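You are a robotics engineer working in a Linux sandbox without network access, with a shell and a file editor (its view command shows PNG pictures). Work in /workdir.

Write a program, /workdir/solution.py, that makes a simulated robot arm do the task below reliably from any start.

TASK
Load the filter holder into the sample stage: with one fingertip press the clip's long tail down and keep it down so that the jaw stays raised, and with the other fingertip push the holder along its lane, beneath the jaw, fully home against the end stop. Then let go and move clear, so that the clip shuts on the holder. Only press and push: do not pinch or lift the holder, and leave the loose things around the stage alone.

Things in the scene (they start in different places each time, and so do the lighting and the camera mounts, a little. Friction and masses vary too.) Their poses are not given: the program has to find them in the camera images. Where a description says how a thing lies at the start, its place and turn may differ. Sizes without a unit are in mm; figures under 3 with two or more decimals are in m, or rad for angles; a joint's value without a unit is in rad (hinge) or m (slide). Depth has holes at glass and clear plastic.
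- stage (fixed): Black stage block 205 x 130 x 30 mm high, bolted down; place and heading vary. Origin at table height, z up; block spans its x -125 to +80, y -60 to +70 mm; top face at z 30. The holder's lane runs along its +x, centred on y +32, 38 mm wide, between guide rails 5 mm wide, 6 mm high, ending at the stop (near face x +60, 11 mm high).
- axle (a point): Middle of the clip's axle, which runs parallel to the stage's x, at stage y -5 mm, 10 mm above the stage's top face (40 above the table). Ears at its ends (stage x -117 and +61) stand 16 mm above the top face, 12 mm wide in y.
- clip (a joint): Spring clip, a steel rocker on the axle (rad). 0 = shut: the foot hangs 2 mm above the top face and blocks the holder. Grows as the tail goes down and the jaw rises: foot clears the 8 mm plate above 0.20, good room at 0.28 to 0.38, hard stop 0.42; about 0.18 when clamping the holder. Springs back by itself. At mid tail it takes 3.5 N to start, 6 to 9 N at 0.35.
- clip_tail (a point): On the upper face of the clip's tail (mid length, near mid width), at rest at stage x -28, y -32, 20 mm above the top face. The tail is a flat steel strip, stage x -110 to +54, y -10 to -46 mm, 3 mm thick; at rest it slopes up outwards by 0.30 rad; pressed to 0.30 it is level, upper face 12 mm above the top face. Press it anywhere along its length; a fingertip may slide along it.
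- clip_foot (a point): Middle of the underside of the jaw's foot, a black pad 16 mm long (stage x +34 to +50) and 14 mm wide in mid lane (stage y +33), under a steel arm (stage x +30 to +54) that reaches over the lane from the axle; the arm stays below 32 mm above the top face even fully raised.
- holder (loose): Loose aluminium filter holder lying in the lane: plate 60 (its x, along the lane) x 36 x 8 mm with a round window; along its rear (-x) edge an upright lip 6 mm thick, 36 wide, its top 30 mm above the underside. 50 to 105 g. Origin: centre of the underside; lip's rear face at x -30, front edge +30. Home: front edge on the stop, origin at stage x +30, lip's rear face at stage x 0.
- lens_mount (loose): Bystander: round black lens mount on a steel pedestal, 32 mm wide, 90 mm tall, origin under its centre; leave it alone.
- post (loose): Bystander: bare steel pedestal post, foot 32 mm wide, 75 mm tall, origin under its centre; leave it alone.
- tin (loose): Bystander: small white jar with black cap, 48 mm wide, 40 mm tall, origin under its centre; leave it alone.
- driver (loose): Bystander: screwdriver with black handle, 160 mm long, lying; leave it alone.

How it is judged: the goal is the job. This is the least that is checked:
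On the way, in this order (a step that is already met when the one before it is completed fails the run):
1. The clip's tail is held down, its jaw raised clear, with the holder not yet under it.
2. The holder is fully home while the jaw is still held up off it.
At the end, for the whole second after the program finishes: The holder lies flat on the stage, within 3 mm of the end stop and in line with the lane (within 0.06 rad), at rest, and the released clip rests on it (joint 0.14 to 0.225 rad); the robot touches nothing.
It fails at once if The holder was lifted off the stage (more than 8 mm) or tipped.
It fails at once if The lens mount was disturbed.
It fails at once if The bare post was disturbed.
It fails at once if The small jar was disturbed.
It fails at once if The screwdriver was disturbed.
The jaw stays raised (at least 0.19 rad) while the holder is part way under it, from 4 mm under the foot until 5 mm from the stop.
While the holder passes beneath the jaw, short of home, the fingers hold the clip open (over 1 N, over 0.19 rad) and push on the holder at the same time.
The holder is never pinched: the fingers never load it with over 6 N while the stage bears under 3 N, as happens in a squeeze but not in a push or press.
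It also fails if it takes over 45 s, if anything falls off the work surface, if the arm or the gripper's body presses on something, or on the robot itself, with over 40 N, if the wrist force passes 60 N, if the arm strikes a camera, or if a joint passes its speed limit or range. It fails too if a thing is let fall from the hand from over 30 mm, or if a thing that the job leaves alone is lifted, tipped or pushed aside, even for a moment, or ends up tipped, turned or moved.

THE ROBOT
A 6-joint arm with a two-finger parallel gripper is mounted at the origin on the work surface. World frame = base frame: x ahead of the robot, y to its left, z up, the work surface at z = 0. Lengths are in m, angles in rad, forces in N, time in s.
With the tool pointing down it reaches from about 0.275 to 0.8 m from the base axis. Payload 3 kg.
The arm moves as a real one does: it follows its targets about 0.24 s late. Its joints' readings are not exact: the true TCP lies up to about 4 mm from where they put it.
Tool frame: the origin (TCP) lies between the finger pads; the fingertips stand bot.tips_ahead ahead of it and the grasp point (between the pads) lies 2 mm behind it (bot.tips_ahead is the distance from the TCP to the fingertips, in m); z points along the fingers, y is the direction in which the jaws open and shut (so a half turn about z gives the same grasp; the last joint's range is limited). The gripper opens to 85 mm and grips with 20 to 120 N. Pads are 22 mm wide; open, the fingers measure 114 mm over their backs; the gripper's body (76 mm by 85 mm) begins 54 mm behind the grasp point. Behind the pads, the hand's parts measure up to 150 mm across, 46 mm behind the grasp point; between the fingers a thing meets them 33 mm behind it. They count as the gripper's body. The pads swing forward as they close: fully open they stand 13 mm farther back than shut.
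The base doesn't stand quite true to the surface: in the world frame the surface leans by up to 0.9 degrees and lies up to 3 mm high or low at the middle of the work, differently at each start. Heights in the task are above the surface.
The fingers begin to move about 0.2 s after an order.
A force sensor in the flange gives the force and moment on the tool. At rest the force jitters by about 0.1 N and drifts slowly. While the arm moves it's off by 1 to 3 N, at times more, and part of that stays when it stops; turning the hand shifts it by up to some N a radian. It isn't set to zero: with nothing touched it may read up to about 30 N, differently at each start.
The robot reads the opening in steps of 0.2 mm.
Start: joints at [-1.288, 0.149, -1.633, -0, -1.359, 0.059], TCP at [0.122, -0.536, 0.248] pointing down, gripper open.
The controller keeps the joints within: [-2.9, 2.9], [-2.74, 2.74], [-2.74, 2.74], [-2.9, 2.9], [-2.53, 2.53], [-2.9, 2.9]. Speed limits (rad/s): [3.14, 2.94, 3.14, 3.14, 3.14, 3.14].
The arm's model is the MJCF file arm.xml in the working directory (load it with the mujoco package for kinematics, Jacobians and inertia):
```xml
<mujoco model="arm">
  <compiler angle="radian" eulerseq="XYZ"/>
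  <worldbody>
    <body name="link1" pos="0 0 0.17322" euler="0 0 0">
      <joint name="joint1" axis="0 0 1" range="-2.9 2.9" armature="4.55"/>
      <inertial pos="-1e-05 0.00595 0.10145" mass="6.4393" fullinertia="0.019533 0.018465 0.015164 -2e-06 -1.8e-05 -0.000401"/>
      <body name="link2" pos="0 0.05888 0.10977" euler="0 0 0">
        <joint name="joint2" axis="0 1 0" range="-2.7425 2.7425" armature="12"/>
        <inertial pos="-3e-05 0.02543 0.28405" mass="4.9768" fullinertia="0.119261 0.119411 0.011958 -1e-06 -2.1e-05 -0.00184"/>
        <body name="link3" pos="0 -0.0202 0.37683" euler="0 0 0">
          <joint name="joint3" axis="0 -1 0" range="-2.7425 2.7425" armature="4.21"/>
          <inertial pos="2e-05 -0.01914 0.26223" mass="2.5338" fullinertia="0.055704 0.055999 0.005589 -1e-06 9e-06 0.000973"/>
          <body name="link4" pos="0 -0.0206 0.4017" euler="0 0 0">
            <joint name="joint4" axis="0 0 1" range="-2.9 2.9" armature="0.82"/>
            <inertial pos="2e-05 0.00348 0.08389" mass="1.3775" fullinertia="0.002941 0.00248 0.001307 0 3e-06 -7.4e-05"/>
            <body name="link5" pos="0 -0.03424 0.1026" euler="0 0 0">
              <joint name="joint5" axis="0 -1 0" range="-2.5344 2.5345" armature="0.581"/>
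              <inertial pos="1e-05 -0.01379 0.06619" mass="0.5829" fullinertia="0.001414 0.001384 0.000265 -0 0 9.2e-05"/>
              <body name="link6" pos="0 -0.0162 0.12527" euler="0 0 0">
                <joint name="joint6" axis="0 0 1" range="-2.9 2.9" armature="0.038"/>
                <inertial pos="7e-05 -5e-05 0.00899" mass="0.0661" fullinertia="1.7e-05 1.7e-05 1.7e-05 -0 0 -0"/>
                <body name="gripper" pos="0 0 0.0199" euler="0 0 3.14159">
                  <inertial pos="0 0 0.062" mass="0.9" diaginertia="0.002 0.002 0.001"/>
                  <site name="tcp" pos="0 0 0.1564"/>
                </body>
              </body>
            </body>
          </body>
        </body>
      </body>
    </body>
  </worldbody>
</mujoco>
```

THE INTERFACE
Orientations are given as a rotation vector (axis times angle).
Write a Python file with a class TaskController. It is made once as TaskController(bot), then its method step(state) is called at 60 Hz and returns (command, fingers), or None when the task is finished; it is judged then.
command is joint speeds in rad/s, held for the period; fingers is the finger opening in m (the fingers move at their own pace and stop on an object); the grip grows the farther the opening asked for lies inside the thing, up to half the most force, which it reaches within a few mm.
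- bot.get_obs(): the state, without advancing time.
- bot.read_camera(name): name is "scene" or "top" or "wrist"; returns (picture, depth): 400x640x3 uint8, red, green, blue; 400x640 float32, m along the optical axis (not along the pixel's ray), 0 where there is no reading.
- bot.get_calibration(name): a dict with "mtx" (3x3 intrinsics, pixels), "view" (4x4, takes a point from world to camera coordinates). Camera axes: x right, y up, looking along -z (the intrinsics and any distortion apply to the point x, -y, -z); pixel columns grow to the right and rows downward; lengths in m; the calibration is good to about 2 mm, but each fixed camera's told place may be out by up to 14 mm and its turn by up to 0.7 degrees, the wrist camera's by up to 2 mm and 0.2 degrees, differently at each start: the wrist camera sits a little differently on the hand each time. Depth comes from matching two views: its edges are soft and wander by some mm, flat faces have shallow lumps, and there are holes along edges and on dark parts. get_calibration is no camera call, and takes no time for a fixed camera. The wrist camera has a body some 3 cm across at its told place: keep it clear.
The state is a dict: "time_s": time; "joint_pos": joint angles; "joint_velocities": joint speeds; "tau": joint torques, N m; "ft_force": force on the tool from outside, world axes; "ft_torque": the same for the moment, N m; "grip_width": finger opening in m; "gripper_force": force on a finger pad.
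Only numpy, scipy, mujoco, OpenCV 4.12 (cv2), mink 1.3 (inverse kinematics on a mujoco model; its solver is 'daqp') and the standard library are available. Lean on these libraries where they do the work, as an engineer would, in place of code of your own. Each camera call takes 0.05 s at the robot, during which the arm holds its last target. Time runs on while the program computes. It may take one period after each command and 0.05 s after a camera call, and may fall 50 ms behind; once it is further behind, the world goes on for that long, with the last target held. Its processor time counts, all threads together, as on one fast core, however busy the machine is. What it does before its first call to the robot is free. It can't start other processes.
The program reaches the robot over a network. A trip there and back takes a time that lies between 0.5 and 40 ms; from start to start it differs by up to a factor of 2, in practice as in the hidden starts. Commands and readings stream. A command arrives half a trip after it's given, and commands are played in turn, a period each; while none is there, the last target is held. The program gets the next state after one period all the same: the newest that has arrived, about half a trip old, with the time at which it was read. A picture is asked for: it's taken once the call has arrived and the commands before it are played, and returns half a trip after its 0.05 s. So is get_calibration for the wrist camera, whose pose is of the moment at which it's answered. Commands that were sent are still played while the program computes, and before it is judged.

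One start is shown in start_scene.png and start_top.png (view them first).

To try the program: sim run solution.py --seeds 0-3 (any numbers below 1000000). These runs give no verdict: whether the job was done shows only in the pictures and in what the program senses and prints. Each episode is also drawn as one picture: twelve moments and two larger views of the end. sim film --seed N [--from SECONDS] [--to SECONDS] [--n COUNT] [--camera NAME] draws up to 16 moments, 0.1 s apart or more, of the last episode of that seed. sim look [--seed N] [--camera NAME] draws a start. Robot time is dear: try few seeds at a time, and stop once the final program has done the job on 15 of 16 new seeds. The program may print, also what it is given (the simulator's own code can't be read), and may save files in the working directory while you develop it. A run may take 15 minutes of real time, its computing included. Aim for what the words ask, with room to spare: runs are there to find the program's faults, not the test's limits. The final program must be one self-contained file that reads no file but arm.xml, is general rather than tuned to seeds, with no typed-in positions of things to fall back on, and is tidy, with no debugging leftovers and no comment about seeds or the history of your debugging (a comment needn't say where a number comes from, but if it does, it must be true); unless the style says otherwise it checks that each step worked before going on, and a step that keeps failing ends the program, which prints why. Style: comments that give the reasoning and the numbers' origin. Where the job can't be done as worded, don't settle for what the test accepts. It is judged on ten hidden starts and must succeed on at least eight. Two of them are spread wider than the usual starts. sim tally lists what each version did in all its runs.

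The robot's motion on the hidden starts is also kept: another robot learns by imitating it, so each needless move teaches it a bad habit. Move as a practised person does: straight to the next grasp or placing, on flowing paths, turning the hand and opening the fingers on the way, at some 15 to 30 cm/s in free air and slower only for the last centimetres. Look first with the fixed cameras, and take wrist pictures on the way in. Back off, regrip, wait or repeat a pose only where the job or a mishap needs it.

View /workdir/start_scene.png

View /workdir/start_top.png

```bash
cd /workdir; ls -la; sim --help; sim run --help; sim film --help; sim look --help; nproc
```

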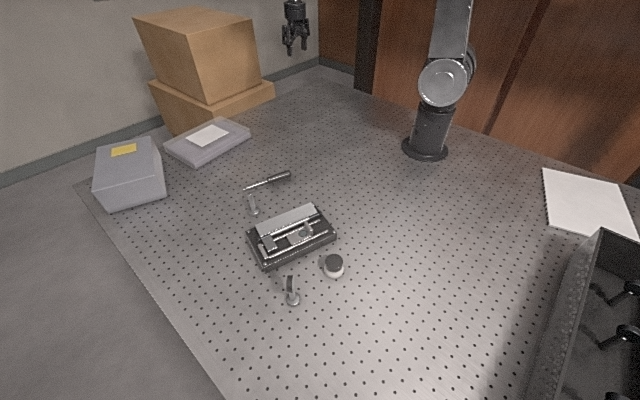

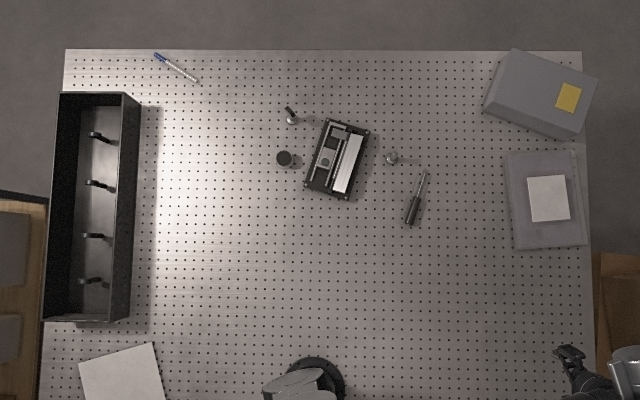

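```text
total 756
drwxr-xr-x  3 agent agent   4096 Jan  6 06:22 .
drwxr-xr-x 23 root  root    4096 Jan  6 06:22 ..
-rw-r--r--  1 agent agent   2088 Jan  1  1970 arm.xml
drwxr-xr-x  2 agent agent   4096 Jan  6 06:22 pics
-rw-r--r--  1 agent agent 395285 Jan  1  1970 start_scene.png
-rw-r--r--  1 agent agent 356666 Jan  1  1970 start_top.png
usage: sim [-h] {run,look,film,tally} ...

positional arguments:
  {run,look,film,tally}

options:
  -h, --help            show this help message and exit
usage: sim run [-h] [--seeds SEEDS] [--film] program

positional arguments:
  program

options:
  -h, --help     show this help message and exit
  --seeds SEEDS
  --film
usage: sim film [-h] [--seed SEED] [--from START] [--to STOP] [--n N]
                [--camera CAMERA]

options:
  -h, --help       show this help message and exit
  --seed SEED
  --from START
  --to STOP
  --n N
  --camera CAMERA
usage: sim look [-h] [--seed SEED] [--camera CAMERA]

options:
  -h, --help       show this help message and exit
  --seed SEED
  --camera CAMERA
4
```

```bash
cd /workdir; mkdir -p data; cat > grab.py <<'E'
import numpy as np, pickle, time, os
class TaskController:
    def __init__(s, bot):
        s.bot=bot
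        d={}
        for n in ("top","scene","wrist"):
            d[n]=bot.read_camera(n)+(bot.get_calibration(n),)
        d['obs']=bot.get_obs(); d['tips']=bot.tips_ahead
        print([a for a in dir(bot) if not a.startswith('_')], d['obs'], d['tips'])
        for n in ("top","scene","wrist"): print(n,d[n][2])
        pickle.dump(d,open('data/g%d.pkl'%time.time_ns(),'wb'))
    def step(s,st): return None
E
sim run grab.py --seeds 0-7; ls data pics; sim tally
```

```text
seed 0: ran (1.45 s)
  peaks (forces smoothed over 0.04 s; joint_speed as a share of its limit): {'wrist_N': 0.02, 'joint_speed': 0.0}
  printed:
    ['MotionError', 'get_calibration', 'get_obs', 'read_camera', 'tips_ahead'] {'time_s': 0.15, 'joint_pos': array([-1.28809581e+00,  1.49602042e-01, -1.63354393e+00,  7.89522454e-05,
           -1.35949986e+00,  5.88998335e-02]), 'joint_velocities': array([-0.00027472, -0.00044271, -0.0006823 , -0.00185684, -0.00027913,
           -0.00014862]), 'tau': array([-8.90145142e-02, -3.57540471e+01,  2.61914554e+01, -6.97139555e-01,
            1.69448820e-02,  1.21939356e-02]), 'ft_force': array([  7.29442422,  14.04382782, -23.45020221]), 'ft_torque': array([ 0.48831934, -0.02447548,  0.13938358]), 'gripper_force': 0.0, 'grip_width': 0.085358} 0.017
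    top {'mtx': array([[448.62632653,   0.        , 316.39062228],
           [  0.        , 448.62632653, 202.63266801],
           [  0.        ,   0.        ,   1.        ]]), 'view': array([[-0.01302485, -0.99988961, -0.00714963, -0.02464401],
           [ 0.99336039, -0.01375651,  0.11421866, -0.5205056 ],
           [-0.11430441, -0.00561448,  0.99342991, -1.20395109],
           [ 0.        ,  0.        ,  0.        ,  1.        ]])}
    scene {'mtx': array([[281.95342499,   0.        , 325.70547393],
           [  0.        , 281.95342499, 203.39349476],
           [  0.        ,   0.        ,   1.        ]]), 'view': array([[-0.66625407,  0.74544461,  0.02044111,  0.34199211],
           [-0.54052657, -0.50162615,  0.67542744,  0.2185382 ],
           [ 0.51374754,  0.43895732,  0.73714309, -1.06736459],
           [ 0.        ,  0.        ,  0.        ,  1.        ]])}
    wrist {'mtx': array([[390.0465282 ,   0.        , 319.42001792],
           [  0.        , 390.0465282 , 204.93026846],
           [  0.        ,   0.        ,   1.        ]]), 'view': array([[-0.9749475 , -0.22243075,  0.00138879,  0.00553532],
           [ 0.21086239, -0.92619325, -0.31257497, -0.48139707],
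           [ 0.07081258, -0.30445134,  0.94989208, -0.55238167],
           [ 0.        ,  0.        ,  0.        ,  1.        ]])}
seed 1: ran (1.45 s)
  peaks (forces smoothed over 0.04 s; joint_speed as a share of its limit): {'wrist_N': 0.02, 'joint_speed': 0.0}
  printed:
    ['MotionError', 'get_calibration', 'get_obs', 'read_camera', 'tips_ahead'] {'time_s': 0.15, 'joint_pos': array([-1.28811077e+00,  1.49604371e-01, -1.63354760e+00,  7.53728644e-05,
           -1.35949978e+00,  5.89005212e-02]), 'joint_velocities': array([ 0.00173896,  0.00171785,  0.00187199,  0.00116439, -0.00024418,
           -0.00208807]), 'tau': array([ 3.00855322e-01, -2.52421805e+01,  2.61427265e+01, -6.48689785e-01,
           -5.28942068e-04, -4.07815304e-03]), 'ft_force': array([  2.13757934, -13.39074952,  -6.00532997]), 'ft_torque': array([ 0.03112651, -0.02249648,  0.04819567]), 'gripper_force': 0.0, 'grip_width': 0.085358} 0.017
    top {'mtx': array([[448.62632653,   0.        , 316.39062228],
           [  0.        , 448.62632653, 202.63266801],
           [  0.        ,   0.        ,   1.        ]]), 'view': array([[-0.01987246, -0.99977359, -0.0076061 ,  0.0035069 ],
           [ 0.99354536, -0.02059731,  0.11154983, -0.50661893],
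           [-0.11168123, -0.00534024,  0.99372973, -1.22021597],
           [ 0.        ,  0.        ,  0.        ,  1.        ]])}
    scene {'mtx': array([[281.95342499,   0.        , 325.70547393],
           [  0.        , 281.95342499, 203.39349476],
           [  0.        ,   0.        ,   1.        ]]), 'view': array([[-0.63130657,  0.77538352,  0.01524485,  0.32392169],
           [-0.55204493, -0.46310007,  0.69338642,  0.24560142],
           [ 0.5447003 ,  0.42932356,  0.72040466, -1.04188114],
           [ 0.        ,  0.        ,  0.        ,  1.        ]])}
    wrist {'mtx': array([[390.0465282 ,   0.        , 319.42001792],
           [  0.        , 390.0465282 , 204.93026846],
           [  0.        ,   0.        ,   1.        ]]), 'view': array([[-0.97495089, -0.22241588,  0.00139234,  0.00553108],
           [ 0.2108472 , -0.92619682, -0.31257465, -0.48139835],
           [ 0.07081115, -0.30445137,  0.94989218, -0.55238058],
           [ 0.        ,  0.        ,  0.        ,  1.        ]])}
seed 2: ran (1.45 s)
  peaks (forces smoothed over 0.04 s; joint_speed as a share of its limit): {'wrist_N': 0.02, 'joint_speed': 0.0}
  printed:
    ['MotionError', 'get_calibration', 'get_obs', 'read_camera', 'tips_ahead'] {'time_s': 0.15, 'joint_pos': array([-1.28809203e+00,  1.49598643e-01, -1.63354401e+00,  8.17035987e-05,
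           -1.35950308e+00,  5.89003819e-02]), 'joint_velocities': array([-0.00045497, -0.00052533, -0.00019874, -0.00140662, -0.00064445,
           -0.00094503]), 'tau': array([-1.69864358e-01, -3.56943618e+01,  2.62216759e+01, -6.92304780e-01,
            1.80556547e-02, -1.24502647e-02]), 'ft_force': array([ -0.61442328,  -5.02197417, -20.04476712]), 'ft_torque': array([ 0.0799838 , -0.30889384,  0.07717733]), 'gripper_force': 0.0, 'grip_width': 0.085358} 0.017
    top {'mtx': array([[448.62632653,   0.        , 316.39062228],
           [  0.        , 448.62632653, 202.63266801],
           [  0.        ,   0.        ,   1.        ]]), 'view': array([[ 0.01318582, -0.99982861,  0.01299589, -0.03616741],
           [ 0.99196969,  0.01471496,  0.12561687, -0.52418495],
           [-0.12578658,  0.01123517,  0.9919937 , -1.22432762],
           [ 0.        ,  0.        ,  0.        ,  1.        ]])}
    scene {'mtx': array([[281.95342499,   0.        , 325.70547393],
           [  0.        , 281.95342499, 203.39349476],
           [  0.        ,   0.        ,   1.        ]]), 'view': array([[-0.66553391,  0.74634149, -0.00624423,  0.35912081],
           [-0.54501289, -0.4802536 ,  0.68725354,  0.23797609],
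           [ 0.50992702,  0.46079373,  0.72639079, -1.06014729],
           [ 0.        ,  0.        ,  0.        ,  1.        ]])}
    wrist {'mtx': array([[390.0465282 ,   0.        , 319.42001792],
           [  0.        , 390.0465282 , 204.93026846],
           [  0.        ,   0.        ,   1.        ]]), 'view': array([[-0.97494672, -0.22243418,  0.00138796,  0.0055325 ],
           [ 0.2108659 , -0.92619245, -0.31257496, -0.4813984 ],
           [ 0.07081288, -0.30445126,  0.94989208, -0.55238086],
           [ 0.        ,  0.        ,  0.        ,  1.        ]])}
seed 3: ran (1.45 s)
  peaks (forces smoothed over 0.04 s; joint_speed as a share of its limit): {'wrist_N': 0.03, 'joint_speed': 0.0}
  printed:
    ['MotionError', 'get_calibration', 'get_obs', 'read_camera', 'tips_ahead'] {'time_s': 0.15, 'joint_pos': array([-1.28808384e+00,  1.49607392e-01, -1.63354426e+00,  8.11501609e-05,
           -1.35949926e+00,  5.89025179e-02]), 'joint_velocities': array([-0.00183963, -0.00053651, -0.00061486, -0.00147873, -0.00052331,
            0.0001919 ]), 'tau': array([-3.95876678e-01, -3.60567113e+01,  2.01464539e+01, -7.11973884e-01,
           -5.21472375e-03, -1.26702013e-02]), 'ft_force': array([ 6.63869588, -0.01561411,  0.63567448]), 'ft_torque': array([-0.00999688, -0.08214837,  0.04969706]), 'gripper_force': 0.0, 'grip_width': 0.085358} 0.017
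    top {'mtx': array([[448.62632653,   0.        , 316.39062228],
           [  0.        , 448.62632653, 202.63266801],
           [  0.        ,   0.        ,   1.        ]]), 'view': array([[ 0.0237128 , -0.99969527, -0.00686083, -0.02301979],
           [ 0.99413463,  0.02285544,  0.10570695, -0.49517358],
           [-0.10551793, -0.0093272 ,  0.99437366, -1.23130734],
           [ 0.        ,  0.        ,  0.        ,  1.        ]])}
    scene {'mtx': array([[281.95342499,   0.        , 325.70547393],
           [  0.        , 281.95342499, 203.39349476],
           [  0.        ,   0.        ,   1.        ]]), 'view': array([[-0.65697884,  0.75375466, -0.01525498,  0.35818771],
           [-0.5609268 , -0.47518855,  0.67790631,  0.24665234],
           [ 0.50372605,  0.45392703,  0.73499001, -1.05215648],
           [ 0.        ,  0.        ,  0.        ,  1.        ]])}
    wrist {'mtx': array([[390.0465282 ,   0.        , 319.42001792],
           [  0.        , 390.0465282 , 204.93026846],
           [  0.        ,   0.        ,   1.        ]]), 'view': array([[-0.97494489, -0.22244223,  0.00138572,  0.00553654],
           [ 0.21087425, -0.92619065, -0.31257469, -0.48139901],
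           [ 0.07081325, -0.30445088,  0.94989217, -0.55238023],
           [ 0.        ,  0.        ,  0.        ,  1.        ]])}
seed 4: ran (1.45 s)
  peaks (forces smoothed over 0.04 s; joint_speed as a share of its limit): {'wrist_N': 0.02, 'joint_speed': 0.0}
  printed:
    ['MotionError', 'get_calibration', 'get_obs', 'read_camera', 'tips_ahead'] {'time_s': 0.15, 'joint_pos': array([-1.28811003e+00,  1.49606860e-01, -1.63354231e+00,  7.39751971e-05,
           -1.35949690e+00,  5.89003568e-02]), 'joint_velocities': array([-0.00185546, -0.00134316, -0.00067382,  0.00144059,  0.0006661 ,
           -0.00184678]), 'tau': array([ 2.30053921e-01, -2.53444737e+01,  2.01447186e+01, -6.53911930e-01,
           -7.32410302e-03,  6.24359183e-03]), 'ft_force': array([-16.43159563,  -1.47621814,  -4.84147235]), 'ft_torque': array([-0.07841393,  0.46225078,  0.13777896]), 'gripper_force': 0.0, 'grip_width': 0.085358} 0.017
    top {'mtx': array([[448.62632653,   0.        , 316.39062228],
           [  0.        , 448.62632653, 202.63266801],
           [  0.        ,   0.        ,   1.        ]]), 'view': array([[ 0.00655224, -0.99990417, -0.01219525, -0.01227564],
           [ 0.99307453,  0.00507592,  0.11737634, -0.5118708 ],
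           [-0.11730319, -0.01287987,  0.99301262, -1.22020235],
           [ 0.        ,  0.        ,  0.        ,  1.        ]])}
    scene {'mtx': array([[281.95342499,   0.        , 325.70547393],
           [  0.        , 281.95342499, 203.39349476],
           [  0.        ,   0.        ,   1.        ]]), 'view': array([[-6.35842789e-01,  7.71818503e-01,  3.83218434e-04,
             3.09997365e-01],
           [-5.39500244e-01, -4.44808335e-01,  7.14902114e-01,
             2.12972277e-01],
           [ 5.51945138e-01,  4.54358607e-01,  6.99224443e-01,
            -1.09222314e+00],
           [ 0.00000000e+00,  0.00000000e+00,  0.00000000e+00,
             1.00000000e+00]])}
    wrist {'mtx': array([[390.0465282 ,   0.        , 319.42001792],
           [  0.        , 390.0465282 , 204.93026846],
           [  0.        ,   0.        ,   1.        ]]), 'view': array([[-0.97495031, -0.22241843,  0.0013917 ,  0.00553102],
           [ 0.21084984, -0.9261963 , -0.31257439, -0.4813988 ],
           [ 0.0708113 , -0.30445106,  0.94989226, -0.55238008],
           [ 0.        ,  0.        ,  0.        ,  1.        ]])}
seed 5: ran (1.45 s)
  peaks (forces smoothed over 0.04 s; joint_speed as a share of its limit): {'wrist_N': 0.02, 'joint_speed': 0.0}
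  printed:
    ['MotionError', 'get_calibration', 'get_obs', 'read_camera', 'tips_ahead'] {'time_s': 0.15, 'joint_pos': array([-1.28809549e+00,  1.49599646e-01, -1.63354713e+00,  7.94734814e-05,
           -1.35950678e+00,  5.88994145e-02]), 'joint_velocities': array([-1.11796174e-03, -1.04967917e-04, -5.03869487e-04, -1.34420290e-03,
           -6.36286832e-04,  1.02260545e-05]), 'tau': array([-1.34581505e-01, -3.55781774e+01,  2.02324534e+01, -6.89227836e-01,
            2.44400527e-02,  2.80251973e-03]), 'ft_force': array([  3.00134517, -16.55378066,  -3.11964606]), 'ft_torque': array([-1.10449654, -0.10968572, -0.5393988 ]), 'gripper_force': 0.0, 'grip_width': 0.085358} 0.017
    top {'mtx': array([[448.62632653,   0.        , 316.39062228],
           [  0.        , 448.62632653, 202.63266801],
           [  0.        ,   0.        ,   1.        ]]), 'view': array([[-0.02152397, -0.99976259,  0.00338955, -0.01783723],
           [ 0.99351371, -0.02101055,  0.1117545 , -0.50434817],
           [-0.11165675,  0.00577296,  0.99373007, -1.20774756],
           [ 0.        ,  0.        ,  0.        ,  1.        ]])}
    scene {'mtx': array([[281.95342499,   0.        , 325.70547393],
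           [  0.        , 281.95342499, 203.39349476],
           [  0.        ,   0.        ,   1.        ]]), 'view': array([[-0.68848741,  0.72479121,  0.02574474,  0.37975859],
           [-0.51670446, -0.51511452,  0.6838666 ,  0.20984578],
           [ 0.50892199,  0.45753112,  0.72915271, -1.05044706],
           [ 0.        ,  0.        ,  0.        ,  1.        ]])}
    wrist {'mtx': array([[390.0465282 ,   0.        , 319.42001792],
           [  0.        , 390.0465282 , 204.93026846],
           [  0.        ,   0.        ,   1.        ]]), 'view': array([[-0.97494707, -0.22243265,  0.00138838,  0.00553346],
           [ 0.2108643 , -0.92619275, -0.31257516, -0.48139753],
           [ 0.07081283, -0.30445147,  0.94989202, -0.55238172],
           [ 0.        ,  0.        ,  0.        ,  1.        ]])}
seed 6: ran (1.45 s)
  peaks (forces smoothed over 0.04 s; joint_speed as a share of its limit): {'wrist_N': 0.02, 'joint_speed': 0.0}
  printed:
    ['MotionError', 'get_calibration', 'get_obs', 'read_camera', 'tips_ahead'] {'time_s': 0.15, 'joint_pos': array([-1.28810976e+00,  1.49602509e-01, -1.63354434e+00,  7.72100741e-05,
           -1.35950153e+00,  5.89000853e-02]), 'joint_velocities': array([-0.00097589,  0.00134759, -0.00118044,  0.00192663,  0.0017524 ,
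            0.00123036]), 'tau': array([ 2.16292880e-01, -2.51806241e+01,  2.61629329e+01, -6.81021325e-01,
            4.61515883e-03, -8.04957076e-03]), 'ft_force': array([-7.13818137, 18.61906589,  1.93123725]), 'ft_torque': array([ 0.57876532,  0.28028457, -0.48943153]), 'gripper_force': 0.0, 'grip_width': 0.085358} 0.017
    top {'mtx': array([[448.62632653,   0.        , 316.39062228],
           [  0.        , 448.62632653, 202.63266801],
           [  0.        ,   0.        ,   1.        ]]), 'view': array([[ 0.01588407, -0.99986401,  0.00443367, -0.04458142],
           [ 0.99563126,  0.01622457,  0.09195198, -0.51707175],
           [-0.09201141,  0.00295373,  0.99575357, -1.22647686],
           [ 0.        ,  0.        ,  0.        ,  1.        ]])}
    scene {'mtx': array([[281.95342499,   0.        , 325.70547393],
           [  0.        , 281.95342499, 203.39349476],
           [  0.        ,   0.        ,   1.        ]]), 'view': array([[-0.65212253,  0.7580619 ,  0.00885234,  0.33576714],
           [-0.55136978, -0.48226515,  0.68074349,  0.23653179],
           [ 0.52031488,  0.43904725,  0.73246839, -1.06655633],
           [ 0.        ,  0.        ,  0.        ,  1.        ]])}
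    wrist {'mtx': array([[390.0465282 ,   0.        , 319.42001792],
           [  0.        , 390.0465282 , 204.93026846],
           [  0.        ,   0.        ,   1.        ]]), 'view': array([[-0.97495011, -0.22241931,  0.00139172,  0.00553173],
           [ 0.21085066, -0.92619604, -0.31257461, -0.48139756],
           [ 0.07081164, -0.30445121,  0.94989219, -0.5523811 ],
           [ 0.        ,  0.        ,  0.        ,  1.        ]])}
seed 7: ran (1.45 s)
  peaks (forces smoothed over 0.04 s; joint_speed as a share of its limit): {'wrist_N': 0.02, 'joint_speed': 0.0}
  printed:
    ['MotionError', 'get_calibration', 'get_obs', 'read_camera', 'tips_ahead'] {'time_s': 0.15, 'joint_pos': array([-1.28808742e+00,  1.49603254e-01, -1.63354596e+00,  7.95012004e-05,
           -1.35950402e+00,  5.88978187e-02]), 'joint_velocities': array([-1.14531528e-03, -6.77718163e-05,  1.35629083e-03,  1.94547563e-03,
           -1.37487899e-03,  1.16860021e-03]), 'tau': array([-3.17357951e-01, -2.50658841e+01,  2.01893872e+01, -7.07115987e-01,
            2.98953753e-02, -6.38660927e-03]), 'ft_force': array([  3.84080255, -13.11188095,   1.24639868]), 'ft_torque': array([-0.31049782, -0.111104  , -0.10585831]), 'gripper_force': 0.0, 'grip_width': 0.085358} 0.017
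    top {'mtx': array([[448.62632653,   0.        , 316.39062228],
           [  0.        , 448.62632653, 202.63266801],
           [  0.        ,   0.        ,   1.        ]]), 'view': array([[ 0.03351249, -0.99915242, -0.0239029 , -0.02471756],
           [ 0.98945049,  0.02979538,  0.14177436, -0.51023539],
           [-0.140942  , -0.02840195,  0.98961037, -1.19425203],
           [ 0.        ,  0.        ,  0.        ,  1.        ]])}
    scene {'mtx': array([[281.95342499,   0.        , 325.70547393],
           [  0.        , 281.95342499, 203.39349476],
           [  0.        ,   0.        ,   1.        ]]), 'view': array([[-0.65814439,  0.75285156, -0.00777716,  0.35121989],
           [-0.5504349 , -0.47409226,  0.68721027,  0.226871  ],
           [ 0.51368024,  0.4565644 ,  0.72641693, -1.02419452],
           [ 0.        ,  0.        ,  0.        ,  1.        ]])}
    wrist {'mtx': array([[390.0465282 ,   0.        , 319.42001792],
           [  0.        , 390.0465282 , 204.93026846],
           [  0.        ,   0.        ,   1.        ]]), 'view': array([[-0.97494559, -0.22243916,  0.00138685,  0.00553272],
           [ 0.21087096, -0.92619126, -0.31257509, -0.48139512],
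           [ 0.07081343, -0.30445125,  0.94989204, -0.55238115],
           [ 0.        ,  0.        ,  0.        ,  1.        ]])}
8 run
data:
g1799216615003596802.pkl
g1799216615138782741.pkl
g1799216615216460690.pkl
g1799216615335192084.pkl
g1799216628735910495.pkl
g1799216628913364991.pkl
g1799216631236931024.pkl
g1799216631439249622.pkl

pics:
version 1, grab.py: 8 runs, on seeds 0-7; peak wrist force 0 N, highest fall 0 mm, largest shift of a thing to be left alone 0 mm
The program as it stands hasn't run.
```

```bash
cd /workdir; cat > v1.py <<'E'
import pickle,glob,numpy as np,cv2
def cloud(d,c):
    K=c['mtx'];v,u=np.indices(d.shape)
    p=np.stack([(u-K[0,2])/K[0,0]*d,-(v-K[1,2])/K[1,1]*d,-d],-1)
    T=np.linalg.inv(c['view']);return p@T[:3,:3].T+T[:3,3]
rows=[]
for f in sorted(glob.glob('data/g*.pkl')):
    D=pickle.load(open(f,'rb'));im,d,c=D['top']
    P=cloud(d,c);h=cv2.applyColorMap(np.clip((P[...,2]+.02)/.1*255,0,255).astype('u1'),cv2.COLORMAP_JET);h[d==0]=0
    s=np.s_[70:270,200:440]
    rows.append(cv2.resize(np.hstack([im[s][...,::-1],h[s]]),None,fx=2,fy=2,interpolation=cv2.INTER_CUBIC))
cv2.imwrite('a.png',np.hstack([np.vstack(rows[:4]),np.vstack(rows[4:])]))
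cv2.imwrite('b.png',D['wrist'][0][...,::-1])
import mujoco
m=mujoco.MjModel.from_xml_path('arm.xml');dd=mujoco.MjData(m);dd.qpos[:]=D['obs']['joint_pos'];mujoco.mj_kinematics(m,dd)
T=np.eye(4);T[:3,:3]=dd.site_xmat[0].reshape(3,3);T[:3,3]=dd.site_xpos[0];print(T.round(4));print((np.linalg.inv(T)@np.linalg.inv(D['wrist'][2]['view'])).round(4))
for n in('top','scene'):print(np.linalg.inv(D[n][2]['view'])[:3,3])
E
python3 v1.py
```

View /workdir/a.png

View /workdir/b.png

```text
[[ 2.219e-01 -9.751e-01 -2.000e-04  1.220e-01]
 [-9.751e-01 -2.219e-01  1.000e-03 -5.361e-01]
 [-1.100e-03 -0.000e+00 -1.000e+00  2.478e-01]
 [ 0.000e+00  0.000e+00  0.000e+00  1.000e+00]]
[[ 5.000e-04  9.502e-01  3.116e-01  8.000e-02]
 [ 1.000e+00 -1.000e-04 -1.500e-03 -6.400e-03]
 [-1.400e-03  3.116e-01 -9.502e-01 -1.266e-01]
 [ 0.000e+00  0.000e+00  0.000e+00  1.000e+00]]
[ 0.40267107 -0.0325634   1.26901215]
[0.90432292 0.32780739 0.617229  ]
```

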